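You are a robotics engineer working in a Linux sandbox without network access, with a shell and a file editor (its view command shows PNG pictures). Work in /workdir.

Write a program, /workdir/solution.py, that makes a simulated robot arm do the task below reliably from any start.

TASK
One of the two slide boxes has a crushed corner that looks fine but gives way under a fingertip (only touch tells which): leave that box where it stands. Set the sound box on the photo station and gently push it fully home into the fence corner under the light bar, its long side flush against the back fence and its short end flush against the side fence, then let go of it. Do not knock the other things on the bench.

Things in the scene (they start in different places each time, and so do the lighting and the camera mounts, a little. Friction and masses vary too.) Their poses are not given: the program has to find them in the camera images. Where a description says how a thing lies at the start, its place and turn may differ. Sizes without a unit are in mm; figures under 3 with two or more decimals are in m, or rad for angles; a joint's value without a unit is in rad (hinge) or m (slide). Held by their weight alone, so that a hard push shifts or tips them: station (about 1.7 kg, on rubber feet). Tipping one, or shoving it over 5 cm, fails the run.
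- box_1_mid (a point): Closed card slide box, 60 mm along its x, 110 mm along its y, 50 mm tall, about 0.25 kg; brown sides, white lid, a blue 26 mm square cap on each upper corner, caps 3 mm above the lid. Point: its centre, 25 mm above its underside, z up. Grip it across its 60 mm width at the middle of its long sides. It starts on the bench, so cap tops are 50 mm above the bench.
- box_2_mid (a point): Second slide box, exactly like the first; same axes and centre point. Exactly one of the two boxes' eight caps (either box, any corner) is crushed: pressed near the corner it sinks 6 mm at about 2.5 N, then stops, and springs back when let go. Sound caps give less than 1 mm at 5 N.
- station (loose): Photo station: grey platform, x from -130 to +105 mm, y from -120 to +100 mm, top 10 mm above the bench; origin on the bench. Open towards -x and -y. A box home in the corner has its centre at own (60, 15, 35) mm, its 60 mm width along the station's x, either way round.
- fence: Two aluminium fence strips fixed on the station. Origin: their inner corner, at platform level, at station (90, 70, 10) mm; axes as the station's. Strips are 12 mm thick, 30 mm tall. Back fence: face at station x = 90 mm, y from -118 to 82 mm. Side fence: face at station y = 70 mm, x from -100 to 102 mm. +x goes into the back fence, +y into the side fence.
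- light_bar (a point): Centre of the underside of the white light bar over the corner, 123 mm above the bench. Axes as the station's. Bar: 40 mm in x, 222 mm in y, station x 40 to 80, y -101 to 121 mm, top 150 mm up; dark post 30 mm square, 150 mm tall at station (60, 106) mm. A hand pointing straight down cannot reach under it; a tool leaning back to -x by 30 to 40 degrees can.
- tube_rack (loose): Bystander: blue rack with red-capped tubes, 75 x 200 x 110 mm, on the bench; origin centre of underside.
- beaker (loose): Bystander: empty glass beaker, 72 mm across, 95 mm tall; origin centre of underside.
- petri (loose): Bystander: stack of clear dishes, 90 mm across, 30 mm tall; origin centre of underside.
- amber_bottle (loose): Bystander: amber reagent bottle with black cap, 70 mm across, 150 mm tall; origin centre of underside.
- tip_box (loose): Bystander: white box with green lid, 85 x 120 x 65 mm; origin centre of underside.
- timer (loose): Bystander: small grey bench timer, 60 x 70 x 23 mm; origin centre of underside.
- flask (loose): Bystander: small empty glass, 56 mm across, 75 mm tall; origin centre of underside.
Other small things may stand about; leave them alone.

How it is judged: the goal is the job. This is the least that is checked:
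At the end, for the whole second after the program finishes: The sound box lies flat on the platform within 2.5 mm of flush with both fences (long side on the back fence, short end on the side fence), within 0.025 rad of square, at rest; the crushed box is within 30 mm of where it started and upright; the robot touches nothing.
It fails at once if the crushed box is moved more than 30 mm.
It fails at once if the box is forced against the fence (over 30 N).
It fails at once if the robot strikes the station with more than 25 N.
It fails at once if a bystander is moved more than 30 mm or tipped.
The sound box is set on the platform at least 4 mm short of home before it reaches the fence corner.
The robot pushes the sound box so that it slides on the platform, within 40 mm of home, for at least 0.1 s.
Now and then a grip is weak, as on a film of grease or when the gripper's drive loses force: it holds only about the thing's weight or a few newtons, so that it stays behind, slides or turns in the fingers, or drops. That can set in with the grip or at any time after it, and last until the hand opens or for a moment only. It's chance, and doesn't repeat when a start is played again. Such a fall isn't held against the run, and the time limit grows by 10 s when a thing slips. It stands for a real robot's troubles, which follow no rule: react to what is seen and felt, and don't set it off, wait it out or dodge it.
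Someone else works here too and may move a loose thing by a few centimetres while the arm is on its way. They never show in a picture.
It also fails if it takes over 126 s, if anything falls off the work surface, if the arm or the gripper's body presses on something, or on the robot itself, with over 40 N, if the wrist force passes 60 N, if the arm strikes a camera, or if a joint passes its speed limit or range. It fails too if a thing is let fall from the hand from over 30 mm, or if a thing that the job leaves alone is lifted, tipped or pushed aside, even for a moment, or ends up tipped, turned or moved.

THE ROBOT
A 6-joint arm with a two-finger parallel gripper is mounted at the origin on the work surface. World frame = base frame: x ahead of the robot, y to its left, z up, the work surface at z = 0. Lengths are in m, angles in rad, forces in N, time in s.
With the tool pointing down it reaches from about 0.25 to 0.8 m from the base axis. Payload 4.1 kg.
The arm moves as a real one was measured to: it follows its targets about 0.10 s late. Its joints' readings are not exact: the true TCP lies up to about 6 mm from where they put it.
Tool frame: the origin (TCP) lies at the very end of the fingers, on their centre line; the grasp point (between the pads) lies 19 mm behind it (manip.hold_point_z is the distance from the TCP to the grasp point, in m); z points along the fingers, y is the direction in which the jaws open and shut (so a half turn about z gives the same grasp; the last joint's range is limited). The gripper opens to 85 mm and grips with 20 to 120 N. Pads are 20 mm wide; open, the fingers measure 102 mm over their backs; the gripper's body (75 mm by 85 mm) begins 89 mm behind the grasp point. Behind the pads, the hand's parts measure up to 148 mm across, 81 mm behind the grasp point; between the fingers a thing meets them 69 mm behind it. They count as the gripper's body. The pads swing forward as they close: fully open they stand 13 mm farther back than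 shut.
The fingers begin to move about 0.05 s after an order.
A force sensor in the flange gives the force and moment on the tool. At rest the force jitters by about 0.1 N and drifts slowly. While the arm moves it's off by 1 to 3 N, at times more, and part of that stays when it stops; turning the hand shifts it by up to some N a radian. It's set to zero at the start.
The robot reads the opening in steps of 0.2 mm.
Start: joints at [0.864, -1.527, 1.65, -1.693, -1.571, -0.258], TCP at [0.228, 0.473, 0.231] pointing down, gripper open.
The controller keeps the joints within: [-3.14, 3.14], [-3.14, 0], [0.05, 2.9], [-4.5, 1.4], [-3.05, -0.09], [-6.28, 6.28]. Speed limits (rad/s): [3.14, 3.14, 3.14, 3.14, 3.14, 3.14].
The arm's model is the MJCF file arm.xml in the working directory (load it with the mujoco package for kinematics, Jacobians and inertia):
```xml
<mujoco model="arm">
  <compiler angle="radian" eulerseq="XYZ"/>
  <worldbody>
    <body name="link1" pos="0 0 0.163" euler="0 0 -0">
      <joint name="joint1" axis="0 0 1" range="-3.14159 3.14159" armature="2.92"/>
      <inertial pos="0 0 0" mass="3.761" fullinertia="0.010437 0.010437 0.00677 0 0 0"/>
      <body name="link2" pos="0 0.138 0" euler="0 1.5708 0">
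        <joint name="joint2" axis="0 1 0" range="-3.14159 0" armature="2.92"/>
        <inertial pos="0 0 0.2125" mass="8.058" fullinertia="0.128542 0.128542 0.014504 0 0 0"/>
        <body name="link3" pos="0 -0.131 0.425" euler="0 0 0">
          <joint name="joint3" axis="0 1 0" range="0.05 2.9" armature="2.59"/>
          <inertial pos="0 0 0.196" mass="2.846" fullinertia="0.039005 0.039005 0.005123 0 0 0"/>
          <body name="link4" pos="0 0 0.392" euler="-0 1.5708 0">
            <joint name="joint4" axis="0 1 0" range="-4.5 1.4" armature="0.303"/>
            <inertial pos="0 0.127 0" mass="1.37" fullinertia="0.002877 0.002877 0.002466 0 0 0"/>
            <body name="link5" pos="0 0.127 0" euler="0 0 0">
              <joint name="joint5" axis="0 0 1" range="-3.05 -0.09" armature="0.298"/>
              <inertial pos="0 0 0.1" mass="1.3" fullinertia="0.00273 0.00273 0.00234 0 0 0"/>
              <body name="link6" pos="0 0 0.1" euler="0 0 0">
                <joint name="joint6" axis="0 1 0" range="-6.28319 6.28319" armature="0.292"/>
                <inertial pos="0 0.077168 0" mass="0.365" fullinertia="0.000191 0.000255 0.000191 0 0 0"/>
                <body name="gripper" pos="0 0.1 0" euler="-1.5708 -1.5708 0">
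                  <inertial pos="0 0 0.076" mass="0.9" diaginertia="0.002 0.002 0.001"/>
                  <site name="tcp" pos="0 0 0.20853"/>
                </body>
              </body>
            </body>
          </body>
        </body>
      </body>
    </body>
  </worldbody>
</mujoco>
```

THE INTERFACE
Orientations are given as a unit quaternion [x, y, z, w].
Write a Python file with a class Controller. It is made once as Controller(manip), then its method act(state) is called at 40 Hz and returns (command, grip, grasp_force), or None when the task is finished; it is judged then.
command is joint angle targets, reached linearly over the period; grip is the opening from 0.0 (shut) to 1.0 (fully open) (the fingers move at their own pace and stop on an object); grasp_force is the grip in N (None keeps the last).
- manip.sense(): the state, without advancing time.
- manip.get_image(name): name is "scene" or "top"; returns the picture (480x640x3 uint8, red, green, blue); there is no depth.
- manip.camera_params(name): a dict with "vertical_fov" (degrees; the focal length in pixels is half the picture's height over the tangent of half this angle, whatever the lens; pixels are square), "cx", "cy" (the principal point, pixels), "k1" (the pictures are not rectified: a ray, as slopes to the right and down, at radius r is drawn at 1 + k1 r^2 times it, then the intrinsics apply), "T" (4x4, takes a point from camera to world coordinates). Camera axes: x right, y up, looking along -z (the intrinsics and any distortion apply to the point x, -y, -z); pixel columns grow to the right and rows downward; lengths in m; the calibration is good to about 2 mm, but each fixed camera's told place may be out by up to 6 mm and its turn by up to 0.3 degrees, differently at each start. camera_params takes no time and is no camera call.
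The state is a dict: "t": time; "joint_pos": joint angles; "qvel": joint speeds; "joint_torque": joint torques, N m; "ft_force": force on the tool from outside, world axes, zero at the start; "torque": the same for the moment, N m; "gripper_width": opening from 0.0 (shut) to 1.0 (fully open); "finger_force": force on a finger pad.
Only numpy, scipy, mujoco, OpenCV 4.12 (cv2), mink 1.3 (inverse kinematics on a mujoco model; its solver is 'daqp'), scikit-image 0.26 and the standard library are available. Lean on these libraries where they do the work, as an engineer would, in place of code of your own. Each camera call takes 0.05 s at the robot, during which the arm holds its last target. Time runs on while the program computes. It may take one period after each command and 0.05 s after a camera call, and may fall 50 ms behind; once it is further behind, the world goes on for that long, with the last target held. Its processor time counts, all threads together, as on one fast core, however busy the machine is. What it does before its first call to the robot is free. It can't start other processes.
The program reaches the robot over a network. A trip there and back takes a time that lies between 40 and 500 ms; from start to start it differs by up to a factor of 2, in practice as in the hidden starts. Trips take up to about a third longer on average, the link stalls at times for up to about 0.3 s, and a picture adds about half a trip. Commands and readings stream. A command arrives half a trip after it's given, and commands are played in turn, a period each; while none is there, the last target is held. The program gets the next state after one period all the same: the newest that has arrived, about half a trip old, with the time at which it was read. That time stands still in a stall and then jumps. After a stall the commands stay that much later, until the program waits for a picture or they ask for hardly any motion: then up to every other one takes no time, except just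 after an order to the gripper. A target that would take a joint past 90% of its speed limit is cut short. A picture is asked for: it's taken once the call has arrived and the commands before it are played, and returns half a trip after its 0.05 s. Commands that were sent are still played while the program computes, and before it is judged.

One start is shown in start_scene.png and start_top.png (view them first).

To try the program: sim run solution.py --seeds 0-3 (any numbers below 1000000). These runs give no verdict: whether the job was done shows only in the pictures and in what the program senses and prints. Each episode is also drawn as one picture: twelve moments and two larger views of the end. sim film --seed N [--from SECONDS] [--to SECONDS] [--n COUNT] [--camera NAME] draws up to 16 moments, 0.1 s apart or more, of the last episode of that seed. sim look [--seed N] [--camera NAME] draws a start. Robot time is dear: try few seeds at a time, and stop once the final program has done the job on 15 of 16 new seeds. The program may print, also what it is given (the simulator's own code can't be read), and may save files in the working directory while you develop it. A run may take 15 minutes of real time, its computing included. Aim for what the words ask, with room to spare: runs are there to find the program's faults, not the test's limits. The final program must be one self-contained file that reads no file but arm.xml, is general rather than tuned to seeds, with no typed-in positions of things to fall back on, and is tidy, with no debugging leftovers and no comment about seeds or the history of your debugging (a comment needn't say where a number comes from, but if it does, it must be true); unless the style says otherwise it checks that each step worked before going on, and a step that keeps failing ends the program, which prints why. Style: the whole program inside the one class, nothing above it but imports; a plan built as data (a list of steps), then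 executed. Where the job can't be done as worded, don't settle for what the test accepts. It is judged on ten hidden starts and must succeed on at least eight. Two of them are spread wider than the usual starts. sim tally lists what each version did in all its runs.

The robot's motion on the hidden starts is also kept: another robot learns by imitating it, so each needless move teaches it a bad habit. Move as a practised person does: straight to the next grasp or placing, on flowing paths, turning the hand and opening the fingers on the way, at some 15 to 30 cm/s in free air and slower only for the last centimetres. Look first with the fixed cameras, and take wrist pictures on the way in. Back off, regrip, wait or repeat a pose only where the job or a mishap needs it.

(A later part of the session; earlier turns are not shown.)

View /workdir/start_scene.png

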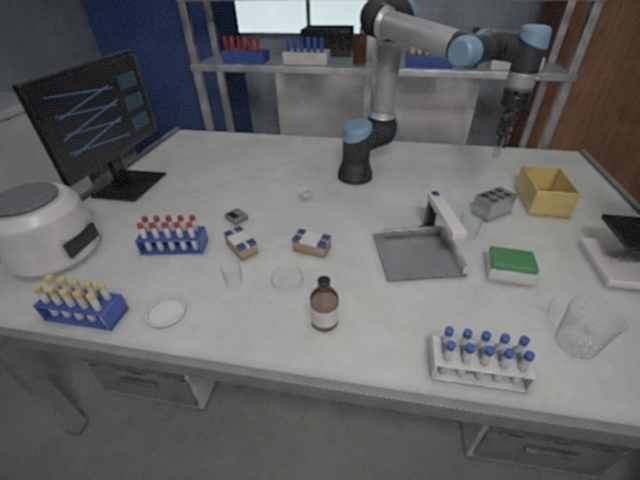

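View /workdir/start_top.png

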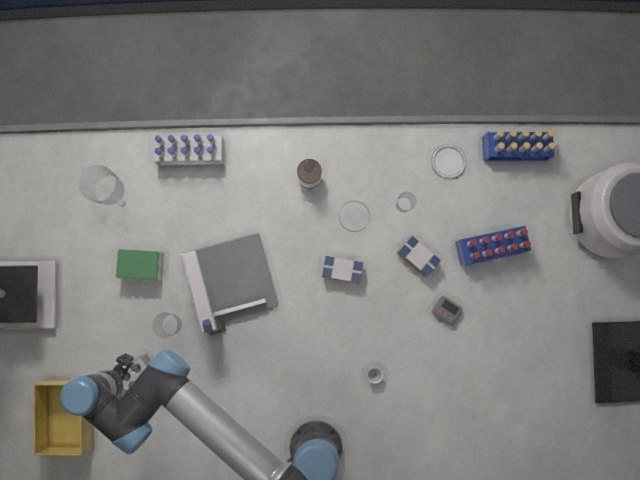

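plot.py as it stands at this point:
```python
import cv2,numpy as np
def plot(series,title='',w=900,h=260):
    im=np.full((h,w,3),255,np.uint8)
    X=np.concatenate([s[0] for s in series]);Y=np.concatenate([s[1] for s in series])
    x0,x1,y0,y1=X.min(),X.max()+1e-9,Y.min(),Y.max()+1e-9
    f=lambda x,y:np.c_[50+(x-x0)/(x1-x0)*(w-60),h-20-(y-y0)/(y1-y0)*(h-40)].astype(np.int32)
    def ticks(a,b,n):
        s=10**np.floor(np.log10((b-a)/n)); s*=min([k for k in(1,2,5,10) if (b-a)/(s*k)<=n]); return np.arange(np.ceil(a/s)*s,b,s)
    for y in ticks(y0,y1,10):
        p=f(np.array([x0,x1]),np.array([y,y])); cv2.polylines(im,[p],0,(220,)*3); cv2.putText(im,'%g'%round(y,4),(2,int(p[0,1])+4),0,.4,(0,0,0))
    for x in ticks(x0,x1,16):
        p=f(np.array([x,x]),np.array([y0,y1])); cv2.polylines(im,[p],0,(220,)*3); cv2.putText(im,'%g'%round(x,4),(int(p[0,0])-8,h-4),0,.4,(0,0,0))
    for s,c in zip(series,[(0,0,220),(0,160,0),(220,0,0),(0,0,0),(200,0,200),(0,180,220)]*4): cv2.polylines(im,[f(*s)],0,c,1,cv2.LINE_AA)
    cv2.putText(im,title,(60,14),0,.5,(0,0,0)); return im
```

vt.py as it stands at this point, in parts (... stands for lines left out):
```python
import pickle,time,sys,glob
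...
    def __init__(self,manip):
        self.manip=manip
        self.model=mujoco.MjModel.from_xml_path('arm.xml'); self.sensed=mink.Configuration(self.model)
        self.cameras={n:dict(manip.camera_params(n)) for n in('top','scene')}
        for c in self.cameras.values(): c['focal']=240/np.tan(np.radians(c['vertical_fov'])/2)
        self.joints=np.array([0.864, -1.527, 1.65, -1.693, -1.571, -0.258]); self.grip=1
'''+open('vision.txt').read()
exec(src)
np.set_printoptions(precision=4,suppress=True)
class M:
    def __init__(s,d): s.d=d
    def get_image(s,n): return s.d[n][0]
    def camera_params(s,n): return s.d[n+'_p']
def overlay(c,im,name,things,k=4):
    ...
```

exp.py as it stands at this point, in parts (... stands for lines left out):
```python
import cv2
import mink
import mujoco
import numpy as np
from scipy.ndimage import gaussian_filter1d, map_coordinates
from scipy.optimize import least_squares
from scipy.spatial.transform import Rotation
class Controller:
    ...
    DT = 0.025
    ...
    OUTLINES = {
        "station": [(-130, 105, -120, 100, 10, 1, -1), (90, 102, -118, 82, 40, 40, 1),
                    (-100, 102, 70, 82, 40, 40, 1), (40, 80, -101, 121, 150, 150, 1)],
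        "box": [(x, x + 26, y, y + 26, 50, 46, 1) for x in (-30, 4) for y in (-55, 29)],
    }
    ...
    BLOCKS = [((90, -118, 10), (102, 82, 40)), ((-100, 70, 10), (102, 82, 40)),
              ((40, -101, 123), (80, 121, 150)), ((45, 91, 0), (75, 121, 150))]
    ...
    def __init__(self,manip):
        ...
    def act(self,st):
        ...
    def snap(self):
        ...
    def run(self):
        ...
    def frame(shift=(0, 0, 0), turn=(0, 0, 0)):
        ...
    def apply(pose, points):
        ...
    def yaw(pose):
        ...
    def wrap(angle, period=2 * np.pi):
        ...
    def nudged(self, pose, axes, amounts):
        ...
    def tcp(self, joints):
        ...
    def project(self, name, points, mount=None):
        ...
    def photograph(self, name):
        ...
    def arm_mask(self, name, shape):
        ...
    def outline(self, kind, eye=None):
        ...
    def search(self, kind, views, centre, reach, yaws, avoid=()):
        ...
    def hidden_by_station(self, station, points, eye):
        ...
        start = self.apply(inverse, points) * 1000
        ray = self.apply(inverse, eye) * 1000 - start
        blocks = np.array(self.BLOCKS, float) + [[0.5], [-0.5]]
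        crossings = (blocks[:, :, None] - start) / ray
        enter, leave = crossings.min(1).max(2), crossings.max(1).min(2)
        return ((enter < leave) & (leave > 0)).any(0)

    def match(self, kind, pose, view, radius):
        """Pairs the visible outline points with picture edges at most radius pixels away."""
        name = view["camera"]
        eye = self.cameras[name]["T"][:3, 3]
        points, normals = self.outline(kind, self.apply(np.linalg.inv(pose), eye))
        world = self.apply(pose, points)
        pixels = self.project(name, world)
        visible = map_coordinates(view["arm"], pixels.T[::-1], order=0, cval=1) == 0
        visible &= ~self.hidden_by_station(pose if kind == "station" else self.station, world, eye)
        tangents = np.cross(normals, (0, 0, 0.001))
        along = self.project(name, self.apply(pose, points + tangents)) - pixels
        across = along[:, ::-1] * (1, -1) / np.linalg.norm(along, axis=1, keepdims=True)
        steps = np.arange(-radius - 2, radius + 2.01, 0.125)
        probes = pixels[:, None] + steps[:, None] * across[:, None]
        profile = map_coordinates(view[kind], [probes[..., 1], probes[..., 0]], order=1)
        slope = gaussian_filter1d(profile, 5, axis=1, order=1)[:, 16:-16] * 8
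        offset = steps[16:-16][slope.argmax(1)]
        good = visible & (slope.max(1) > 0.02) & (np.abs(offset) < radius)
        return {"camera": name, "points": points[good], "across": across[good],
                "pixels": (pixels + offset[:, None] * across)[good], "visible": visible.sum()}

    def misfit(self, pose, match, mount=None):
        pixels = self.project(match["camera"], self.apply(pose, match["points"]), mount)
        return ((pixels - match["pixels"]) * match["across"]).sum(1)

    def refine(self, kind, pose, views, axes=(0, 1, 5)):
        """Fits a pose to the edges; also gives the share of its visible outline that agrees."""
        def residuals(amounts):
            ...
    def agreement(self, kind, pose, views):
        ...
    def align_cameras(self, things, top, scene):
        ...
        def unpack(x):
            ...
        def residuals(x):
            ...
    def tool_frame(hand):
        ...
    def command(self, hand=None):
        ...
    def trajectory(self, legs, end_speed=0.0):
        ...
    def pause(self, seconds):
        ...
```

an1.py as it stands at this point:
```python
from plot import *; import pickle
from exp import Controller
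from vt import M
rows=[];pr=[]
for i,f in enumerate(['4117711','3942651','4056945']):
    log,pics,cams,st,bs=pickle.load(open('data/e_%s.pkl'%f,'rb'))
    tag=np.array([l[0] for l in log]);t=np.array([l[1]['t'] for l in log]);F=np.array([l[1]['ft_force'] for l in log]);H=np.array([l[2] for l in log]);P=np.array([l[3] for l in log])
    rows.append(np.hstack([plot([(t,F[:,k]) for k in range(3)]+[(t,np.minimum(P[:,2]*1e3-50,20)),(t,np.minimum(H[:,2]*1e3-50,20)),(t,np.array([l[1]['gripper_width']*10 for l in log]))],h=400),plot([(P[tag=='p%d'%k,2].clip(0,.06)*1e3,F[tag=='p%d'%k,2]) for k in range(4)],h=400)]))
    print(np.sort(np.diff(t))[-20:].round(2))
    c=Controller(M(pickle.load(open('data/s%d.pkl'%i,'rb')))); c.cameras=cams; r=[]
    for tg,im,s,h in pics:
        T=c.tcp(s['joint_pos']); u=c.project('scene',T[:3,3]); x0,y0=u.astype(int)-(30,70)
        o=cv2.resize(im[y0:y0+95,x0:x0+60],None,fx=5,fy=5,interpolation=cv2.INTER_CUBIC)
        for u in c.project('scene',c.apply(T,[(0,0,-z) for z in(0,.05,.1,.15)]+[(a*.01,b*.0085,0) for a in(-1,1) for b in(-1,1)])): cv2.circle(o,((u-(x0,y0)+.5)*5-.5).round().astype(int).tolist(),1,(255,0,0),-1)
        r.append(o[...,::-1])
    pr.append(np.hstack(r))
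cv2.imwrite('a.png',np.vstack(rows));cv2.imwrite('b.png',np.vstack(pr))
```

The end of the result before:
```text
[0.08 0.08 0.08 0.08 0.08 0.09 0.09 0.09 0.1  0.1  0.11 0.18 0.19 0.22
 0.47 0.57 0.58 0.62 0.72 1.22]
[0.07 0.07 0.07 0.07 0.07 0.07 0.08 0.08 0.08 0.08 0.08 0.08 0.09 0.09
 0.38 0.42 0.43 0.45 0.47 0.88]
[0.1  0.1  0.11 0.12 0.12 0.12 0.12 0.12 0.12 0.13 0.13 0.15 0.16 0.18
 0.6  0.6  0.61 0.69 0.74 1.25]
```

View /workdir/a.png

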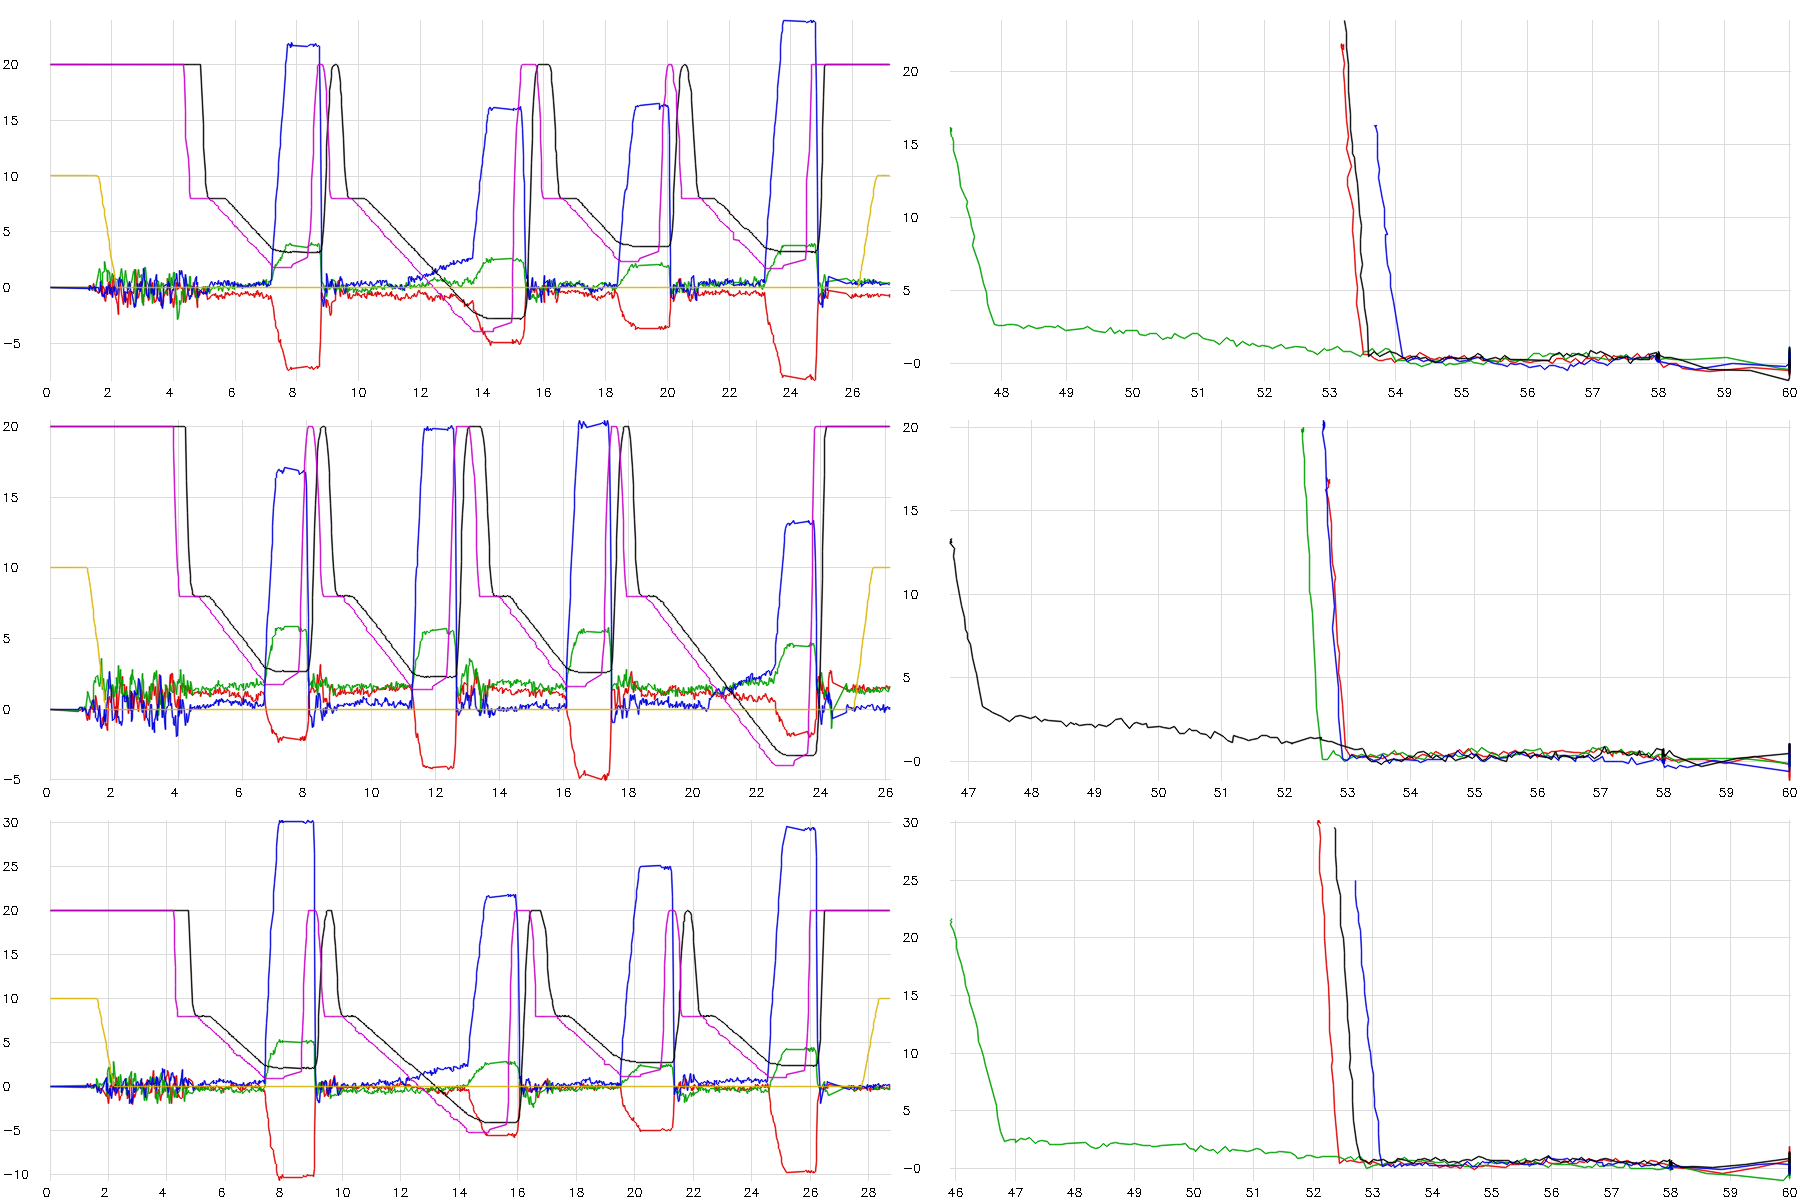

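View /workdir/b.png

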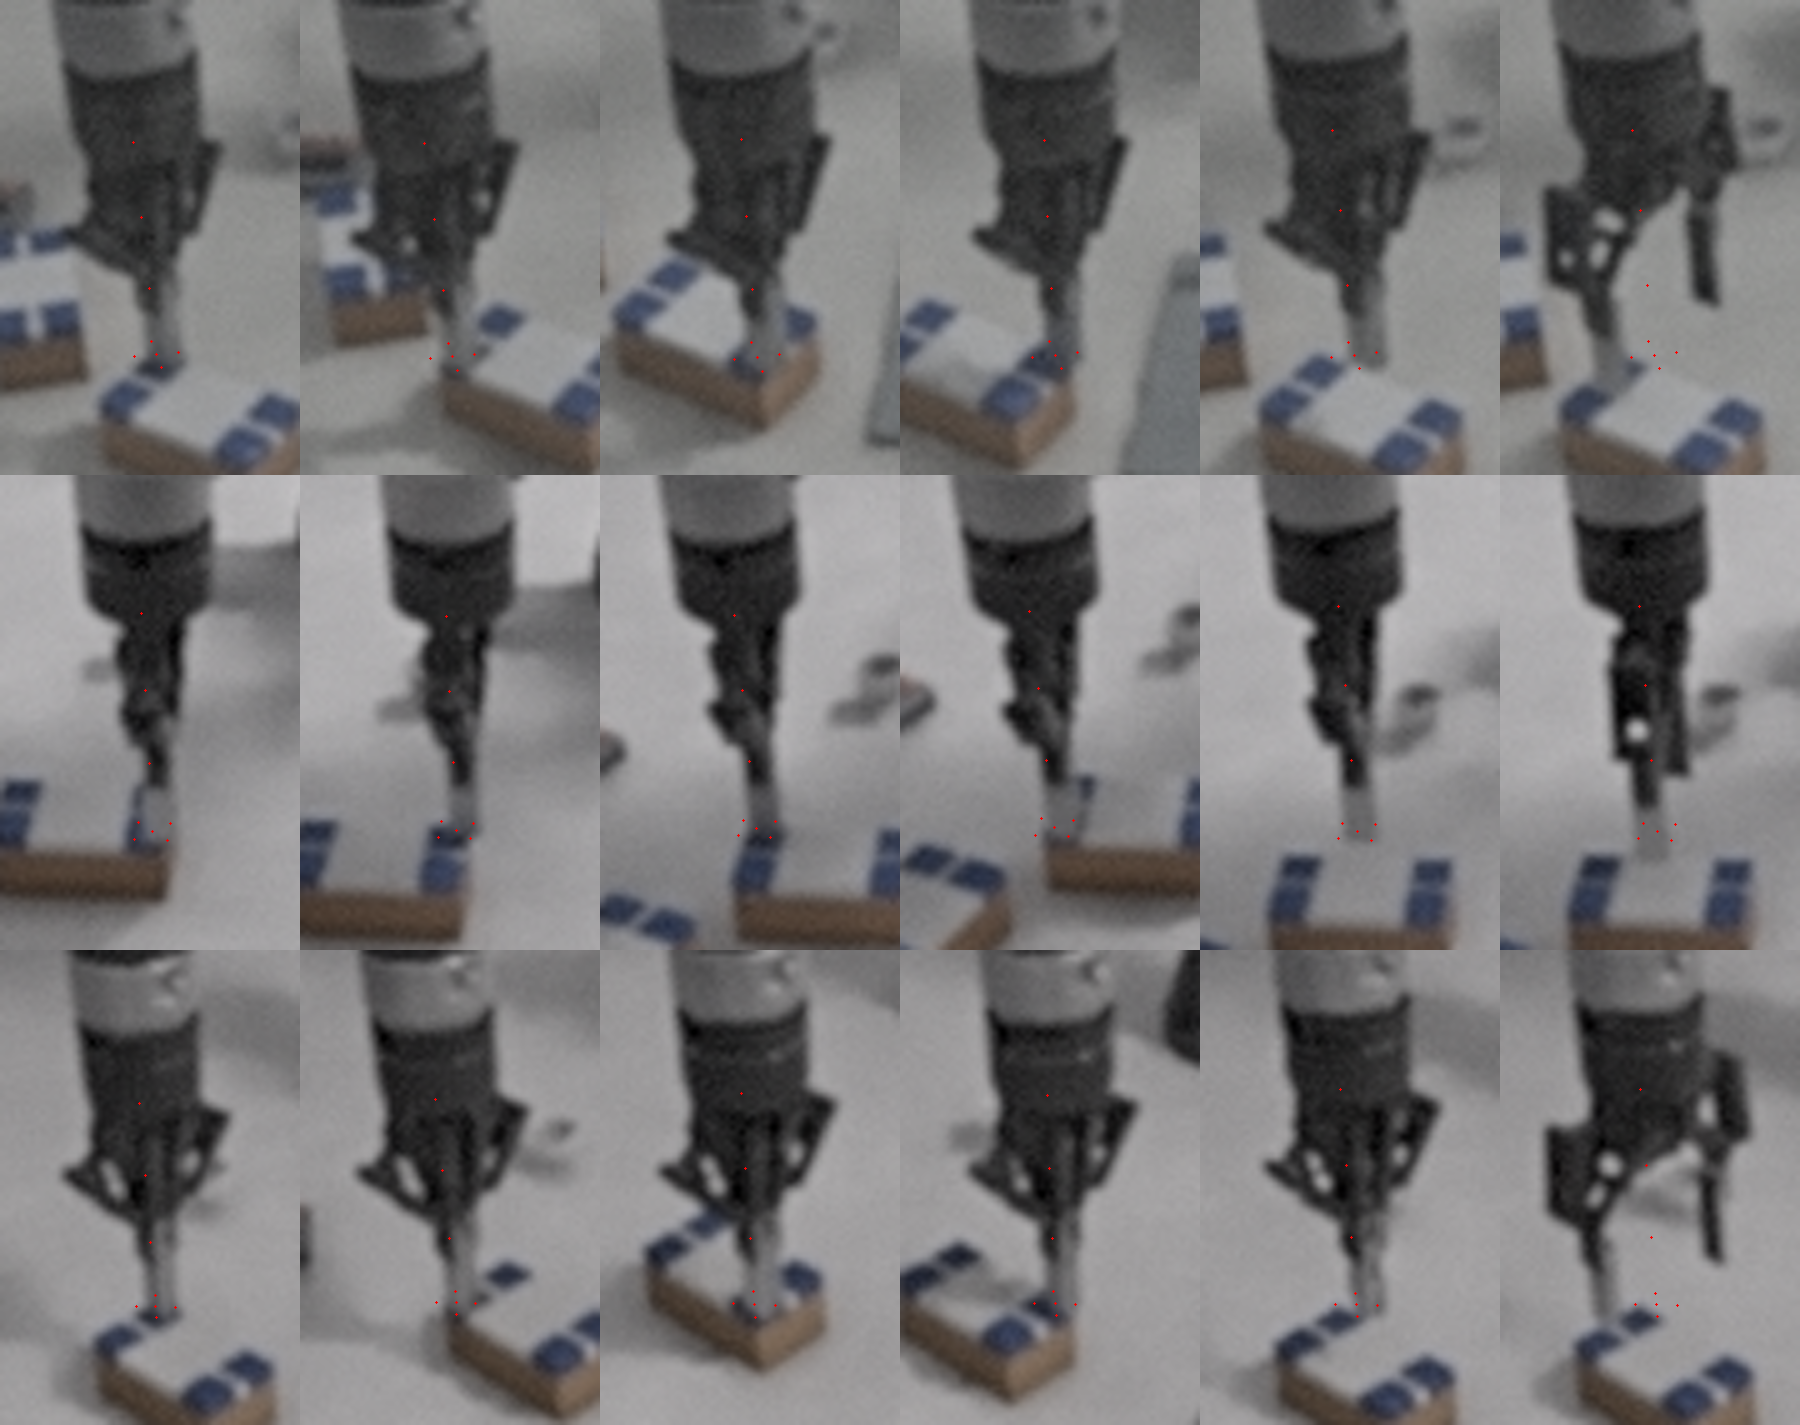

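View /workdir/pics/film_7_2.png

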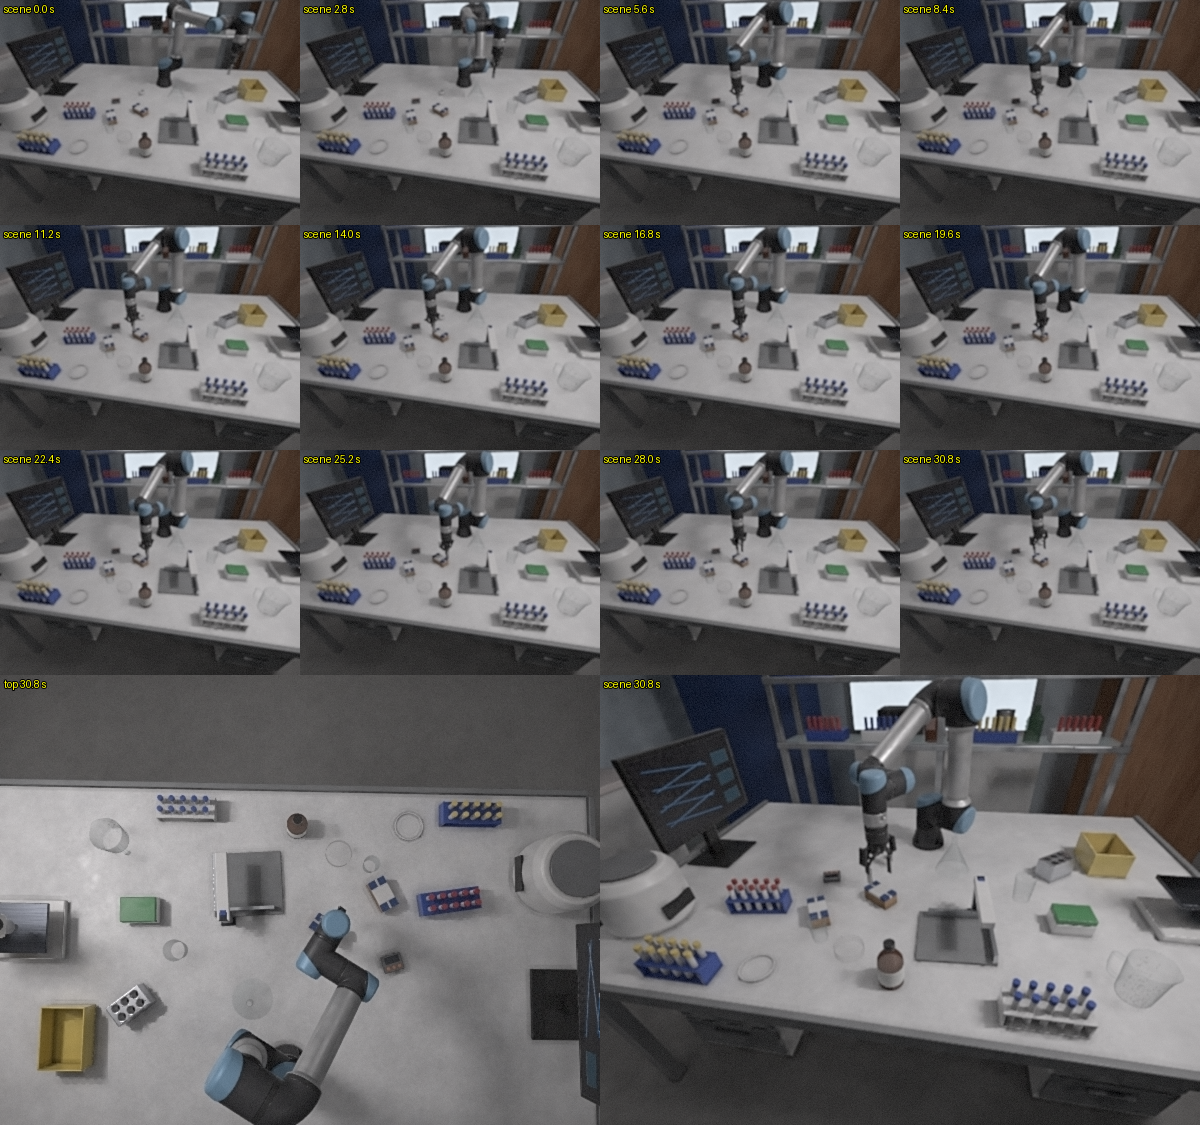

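```bash
cd /workdir; python - <<'E'
s=open('vision.txt').read()
a=s.index('    def match(');b=s.index('    def misfit(')
s=s[:a]+'''    def find_edges(self, view, channel, pose, points, tangents, radius):
        """Pairs points on a model's edges with picture edges at most radius pixels away."""
        name = view["camera"]
        pixels = self.project(name, self.apply(pose, points))
        along = self.project(name, self.apply(pose, points + 0.001 * tangents)) - pixels
        across = along[:, ::-1] * (1, -1) / np.linalg.norm(along, axis=1, keepdims=True)
        steps = np.arange(-radius - 2, radius + 2.01, 0.125)
        probes = pixels[:, None] + steps[:, None] * across[:, None]
        profile = map_coordinates(view[channel], [probes[..., 1], probes[..., 0]], order=1)
        slope = gaussian_filter1d(profile, 5, axis=1, order=1)[:, 16:-16] * 8
        offset = steps[16:-16][slope.argmax(1)]
        good = (slope.max(1) > 0.02) & (np.abs(offset) < radius)
        return {"camera": name, "points": points[good], "across": across[good],
                "pixels": (pixels + offset[:, None] * across)[good], "visible": len(points)}

    def match(self, kind, pose, view, radius):
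        """Picture edges for the part of a thing's outline that the camera can see."""
        eye = self.cameras[view["camera"]]["T"][:3, 3]
        points, normals = self.outline(kind, self.apply(np.linalg.inv(pose), eye))
        world = self.apply(pose, points)
        pixels = self.project(view["camera"], world)
        visible = map_coordinates(view["arm"], pixels.T[::-1], order=0, cval=1) == 0
        visible &= ~self.hidden_by_station(pose if kind == "station" else self.station, world, eye)
        tangents = np.cross(normals, (0, 0, 1))
        return self.find_edges(view, kind, pose, points[visible], tangents[visible], radius)

'''+s[b:]
s+='''
    def sight_hand(self, view):
        """Takes the hand's sideways offset from the gripper's dark collar, if that shows well."""
        tool = view["tool"]
        eye = self.apply(np.linalg.inv(tool), self.cameras[view["camera"]]["T"][:3, 3])
        collar = tool @ self.frame((0, 0, -self.COLLAR_BEHIND), (0, 0, np.arctan2(eye[1], eye[0])))
        radius = self.COLLAR_RADIUS
        rim = [((radius * np.cos(a), radius * np.sin(a), 0), (np.sin(a), -np.cos(a), 0))
               for a in np.linspace(-0.8, 0.8, 9)]
        sides = [[((0, side * radius, z), (0, 0, -side)) for z in np.linspace(0.006, 0.022, 5)]
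                 for side in (-1, 1)]
        matches = [self.find_edges(view, "station", collar, *np.swapaxes(edge, 0, 1), 6)
                   for edge in [rim] + sides]
        if min(len(m["points"]) for m in matches) < 4:
            return

        def residuals(shift):
            moved = self.frame((*shift, self.offset[2])) @ collar
            return np.concatenate([self.misfit(moved, m) for m in matches])

        fit = least_squares(residuals, np.zeros(2), method="lm")
        print('   collar', (fit.x*1e3).round(1), round(self.offset[2]*1e3,1), np.sqrt(np.mean(fit.fun ** 2)).round(2), fit.fun[9:].mean().round(2))  #DBG
        if np.sqrt(np.mean(fit.fun ** 2)) < 0.7 and np.linalg.norm(fit.x) < 0.02:
            self.offset[:2] = fit.x
'''
open('vision.txt','w').write(s)
E
cat head.txt exp1.txt vision.txt motion.txt > exp.py
cat > an2.py <<'E'
from plot import *; import pickle
from exp import Controller
from vt import M
pr=[]
for i,f in enumerate(['4117711','3942651','4056945']):
    log,pics,cams,st,bs=pickle.load(open('data/e_%s.pkl'%f,'rb'))
    c=Controller(M(pickle.load(open('data/s%d.pkl'%i,'rb')))); c.cameras=cams; r=[]; c.COLLAR_BEHIND=.171;c.COLLAR_RADIUS=.0375;c.station=st
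    print(i)
    for tg,im,s,h in pics:
        c.manip.d['scene']=[im]; c.joints=s['joint_pos']; c.grip=s['gripper_width']; v=c.photograph('scene'); v['tool']=T=c.tcp(s['joint_pos'])
        c.offset=np.array([0,0,-.003]); c.sight_hand(v); T=c.frame(c.offset)@T
        print('            ',[(((p:=c.refine('box',b,[v]))[0]-b)[:2,3].round(4)*1e3,round(p[1],2)) for b in bs])
        u=c.project('scene',T[:3,3]); x0,y0=u.astype(int)-(30,70)
        im=im.copy(); im[...,1]+=v['arm']*15
        o=cv2.resize(im[y0:y0+95,x0:x0+60],None,fx=5,fy=5,interpolation=cv2.INTER_CUBIC)
        for u in c.project('scene',c.apply(T,[(.0375*np.cos(a),.0375*np.sin(a),-.171) for a in np.arange(0,6.28,.3)]+[(a*.01,b*.0085,0) for a in(-1,1) for b in(-1,1)])): cv2.circle(o,((u-(x0,y0)+.5)*5-.5).round().astype(int).tolist(),1,(255,0,0),-1)
        r.append(o[...,::-1])
    pr.append(np.hstack(r))
cv2.imwrite('b.png',np.vstack(pr))
E
python an2.py
```

View /workdir/b.png

```text
0
   collar [12.9  8.3] -3.0 1.6 1.42
             [(array([1.8, 0.1]), 0.73), (array([-0.4,  1.6]), 0.72)]
   collar [8.1 7.2] -3.0 2.25 1.21
             [(array([0.4, 0.5]), 0.74), (array([-3.3,  0.7]), 0.5)]
   collar [4.7 6.6] -3.0 2.4 0.79
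             [(array([ 3.9, -0.6]), 0.81), (array([-0.4,  0.5]), 0.85)]
   collar [7.4 7.5] -3.0 1.98 1.03
             [(array([ 2.2, -0.5]), 0.77), (array([-0.5,  0.3]), 0.85)]
   collar [-1.4  7.8] -3.0 2.85 1.02
             [(array([ 1.9, -0.4]), 0.83), (array([-0.7,  0.6]), 0.85)]
   collar [ 3.  11.4] -3.0 2.28 -1.21
             [(array([2.7, 0.1]), 0.79), (array([-0.6,  0.4]), 0.81)]
1
   collar [5.3 5.5] -3.0 3.18 2.61
             [(array([0.7, 1.2]), 0.75), (array([5.3, 0.1]), 0.74)]
   collar [-5.   3.8] -3.0 3.91 2.44
             [(array([0.7, 1.4]), 0.75), (array([3.3, 0.2]), 0.73)]
   collar [-18.2  -3.1] -3.0 3.04 2.59
             [(array([0.3, 1.3]), 0.79), (array([ 3.2, -0.8]), 0.7)]
   collar [-23.8  -2.5] -3.0 2.54 2.02
             [(array([1.2, 1.6]), 0.75), (array([ 7.2, -0.3]), 0.58)]
   collar [-31.7  -7.8] -3.0 2.54 2.56
             [(array([1. , 1.5]), 0.75), (array([ 2.9, -0.3]), 0.75)]
   collar [-16.9  -1.7] -3.0 3.61 2.78
             [(array([0.6, 1.2]), 0.77), (array([ 3.2, -0.2]), 0.77)]
2
   collar [-10.    2.9] -3.0 3.0 1.22
             [(array([0.6, 1. ]), 0.83), (array([1.8, 1. ]), 0.7)]
   collar [-7.3  3.2] -3.0 2.88 1.21
             [(array([15.2, -5.4]), 0.75), (array([0.2, 1.8]), 0.73)]
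   collar [-11.7   2. ] -3.0 3.09 1.24
             [(array([16.3, -7.4]), 0.79), (array([2. , 3.9]), 0.73)]
   collar [-6.6  4.5] -3.0 3.2 1.43
             [(array([16.2, -7.3]), 0.79), (array([1.7, 0.7]), 0.7)]
   collar [2.7 6. ] -3.0 2.97 1.59
             [(array([15.9, -7.4]), 0.79), (array([1.5, 0.4]), 0.78)]
             [(array([15.1, -6.3]), 0.73), (array([1.3, 1.3]), 0.8)]
```

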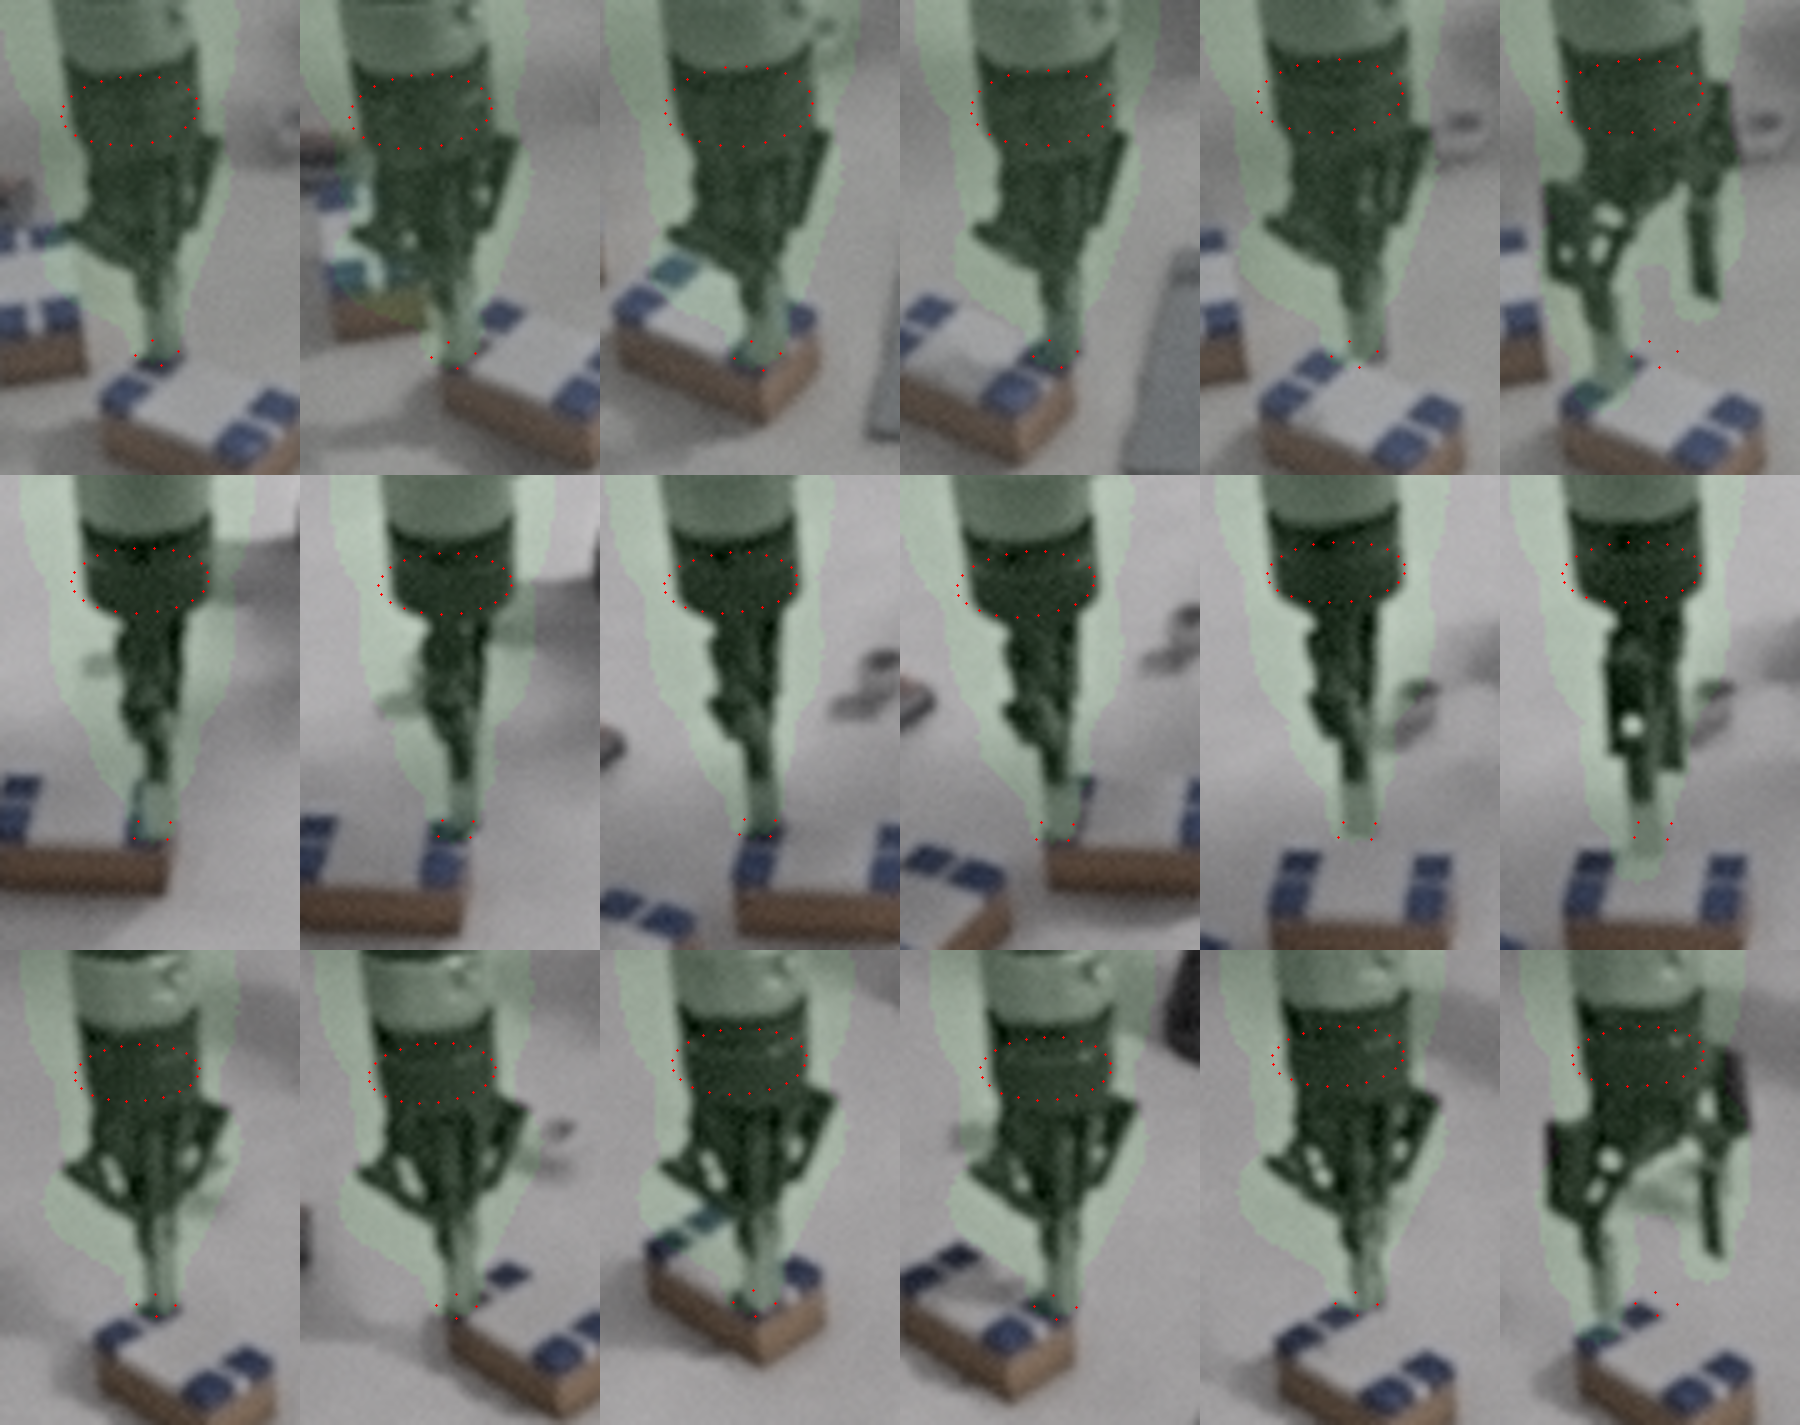

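```bash
cd /workdir; sed -i 's/\.171/.2085/g; s/\.0375/.035/g' an2.py; python an2.py | grep -v array; for h in 46 44 42; do sed -i -E "s/50, 4[0-9], 1\)/50, $h, 1)/" head.txt; sed -i "s/SEEN=.5/SEEN={'box':.55,'station':.35}/" vt.py; echo $h; python vt.py | grep fused; done
```

View /workdir/b.png

```text
0
   collar [-8.8 -0.3] -3.0 0.44 -0.41
   collar [-7.4 -0.1] -3.0 0.43 -0.44
   collar [-7.1  0.3] -3.0 0.44 -0.37
   collar [-8.2  0.7] -3.0 0.43 -0.35
   collar [-8.8  3.4] -3.0 0.46 -0.45
   collar [-9.1 -0.4] -3.0 0.4 -0.39
1
   collar [-12.3   2.1] -3.0 0.26 0.01
   collar [-13.3   1.6] -3.0 0.26 0.15
   collar [-11.5   0.6] -3.0 0.28 0.15
   collar [-10.8   0.9] -3.0 0.23 0.02
   collar [-9.7 -2.1] -3.0 0.34 0.11
   collar [-13.9   0.1] -3.0 0.2 0.05
2
   collar [-13.5  -0.5] -3.0 0.31 -0.09
   collar [-11.4  -0.3] -3.0 0.29 -0.02
   collar [-12.5   0.5] -3.0 0.41 -0.07
   collar [-13.6   0.7] -3.0 0.43 0.09
   collar [-13.8   2.9] -3.0 0.41 -0.18
   collar [-14.5  -0.8] -3.0 0.41 -0.1
46
   fused-top [-3.5951  1.4303] res [-0.5582 -0.1191] [ 0.0245 -0.1954] 0.002 0.5661764705882353 0.7987012987012987
   fused-top [-3.4579  2.3578] res [ 1.0618 -0.2832] [-0.2525  0.0228] -0.003 0.8333333333333334 0.9375
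   fused-top [-3.1612  2.7708] res [-0.6574  0.5078] [-0.0006 -0.1358] -0.001 0.7916666666666666 0.875
   fused-top [ 3.8933 -7.3175] res [-0.0317 -0.0538] [0.0273 0.0471] -0.003 0.75177304964539 0.7058823529411765
   fused-top [ 4.5114 -6.2525] res [0.4608 0.7155] [-0.1168 -0.3484] 0.004 0.7916666666666666 0.9583333333333334
   fused-top [ 4.6766 -7.2554] res [ 2.1702 -0.1502] [-0.2084  0.3069] -0.002 0.7708333333333334 0.9583333333333334
   fused-top [-9.7447 -1.012 ] res [-0.2472 -2.4986] [0.2045 0.7744] -0.003 0.4609375 0.7089552238805971
   fused-top [-9.7296  3.0323] res [0.8482 0.2148] [ 0.0146 -0.859 ] -0.007 0.8333333333333334 0.8333333333333334
   fused-top [-8.8236  1.3703] res [ 0.9198 -0.0826] [-0.3604 -0.0577] -0.009 0.7916666666666666 0.9166666666666666
   fused-top [1.2801 6.063 ] res [-0.4067 -0.0649] [-0.2909  0.2057] -0.001 0.8244274809160306 0.7549668874172185
   fused-top [1.6116 8.4338] res [1.7101 1.2161] [-0.0589 -0.2351] -0.003 0.8333333333333334 0.9375
   fused-top [2.0295 6.7963] res [ 1.8813 -0.0619] [-0.4327  0.141 ] 0.0 0.7708333333333334 0.9166666666666666
44
   fused-top [-3.6969  1.3321] res [-0.3147 -0.1203] [-0.0893 -0.2059] 0.003 0.5661764705882353 0.7857142857142857
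   fused-top [-3.7962  2.0923] res [ 0.856  -0.0621] [-0.2138  0.1029] 0.001 0.8125 0.9166666666666666
   fused-top [-3.573   2.5805] res [-0.0551  0.7137] [ 0.0098 -0.0574] 0.012 0.875 0.875
   fused-top [ 3.9149 -7.2918] res [ 0.0796 -0.0012] [-0.0292  0.0206] -0.003 0.7446808510638298 0.7058823529411765
   fused-top [ 4.2707 -6.4459] res [0.3867 0.5304] [-0.0522 -0.3567] 0.004 0.7083333333333334 0.9583333333333334
   fused-top [ 4.4518 -7.2811] res [ 1.177  -0.3395] [-0.1121  0.326 ] 0.002 0.7708333333333334 0.9583333333333334
   fused-top [-9.7179 -0.9905] res [-0.0462 -2.4817] [0.1338 0.7623] -0.003 0.4609375 0.7089552238805971
   fused-top [-9.8857  3.0916] res [1.3951 0.7321] [ 0.0414 -1.0819] -0.019 0.7291666666666666 0.8125
   fused-top [-9.1041  1.3209] res [0.843 0.27 ] [-0.1806  0.0193] -0.004 0.7708333333333334 0.8958333333333334
   fused-top [1.4159 6.1063] res [-0.244 -0.041] [-0.3389  0.187 ] 0.0 0.8244274809160306 0.7549668874172185
   fused-top [1.4868 8.5594] res [1.0703 0.8612] [-0.0783 -0.2708] -0.002 0.8333333333333334 0.9375
   fused-top [1.9556 6.8589] res [ 0.7712 -0.2962] [-0.3305  0.1461] 0.004 0.7708333333333334 0.9166666666666666
42
   fused-top [-3.9289  1.313 ] res [-0.1056 -0.1064] [-0.1238 -0.2285] 0.004 0.5661764705882353 0.7922077922077922
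   fused-top [-4.3356  2.0573] res [0.4879 0.0192] [-0.1265  0.1188] 0.003 0.7708333333333334 0.8958333333333334
   fused-top [-4.2243  2.6403] res [0.2257 0.6709] [ 0.1905 -0.1712] 0.011 0.7291666666666666 0.875
   fused-top [ 4.0024 -7.2196] res [0.1525 0.0489] [-0.0681 -0.0258] -0.003 0.7446808510638298 0.7058823529411765
   fused-top [ 4.3363 -6.5523] res [0.1075 0.3969] [-0.1126 -0.2556] 0.007 0.6875 0.9583333333333334
   fused-top [ 4.3169 -7.3425] res [ 0.3789 -0.3768] [0.0336 0.3541] 0.005 0.75 0.9375
   fused-top [-8.8526 -1.0702] res [-0.1222 -2.1236] [0.1477 0.6855] -0.003 0.4765625 0.7089552238805971
   fused-top [-8.5569  2.1524] res [0.8118 2.8344] [-0.2786 -0.5448] 0.0 0.7291666666666666 0.8125
   fused-top [-8.4186  1.0179] res [0.0629 1.143 ] [-0.057  -0.1633] -0.002 0.6875 0.875
   fused-top [1.5121 6.1394] res [-0.1281 -0.0189] [-0.3666  0.1486] 0.001 0.8244274809160306 0.7549668874172185
   fused-top [1.3622 8.522 ] res [0.1298 0.2617] [-0.0297 -0.2955] -0.002 0.8125 0.9583333333333334
   fused-top [1.8354 6.8181] res [-0.5004 -0.559 ] [-0.2053  0.2423] 0.007 0.7708333333333334 0.9166666666666666
```

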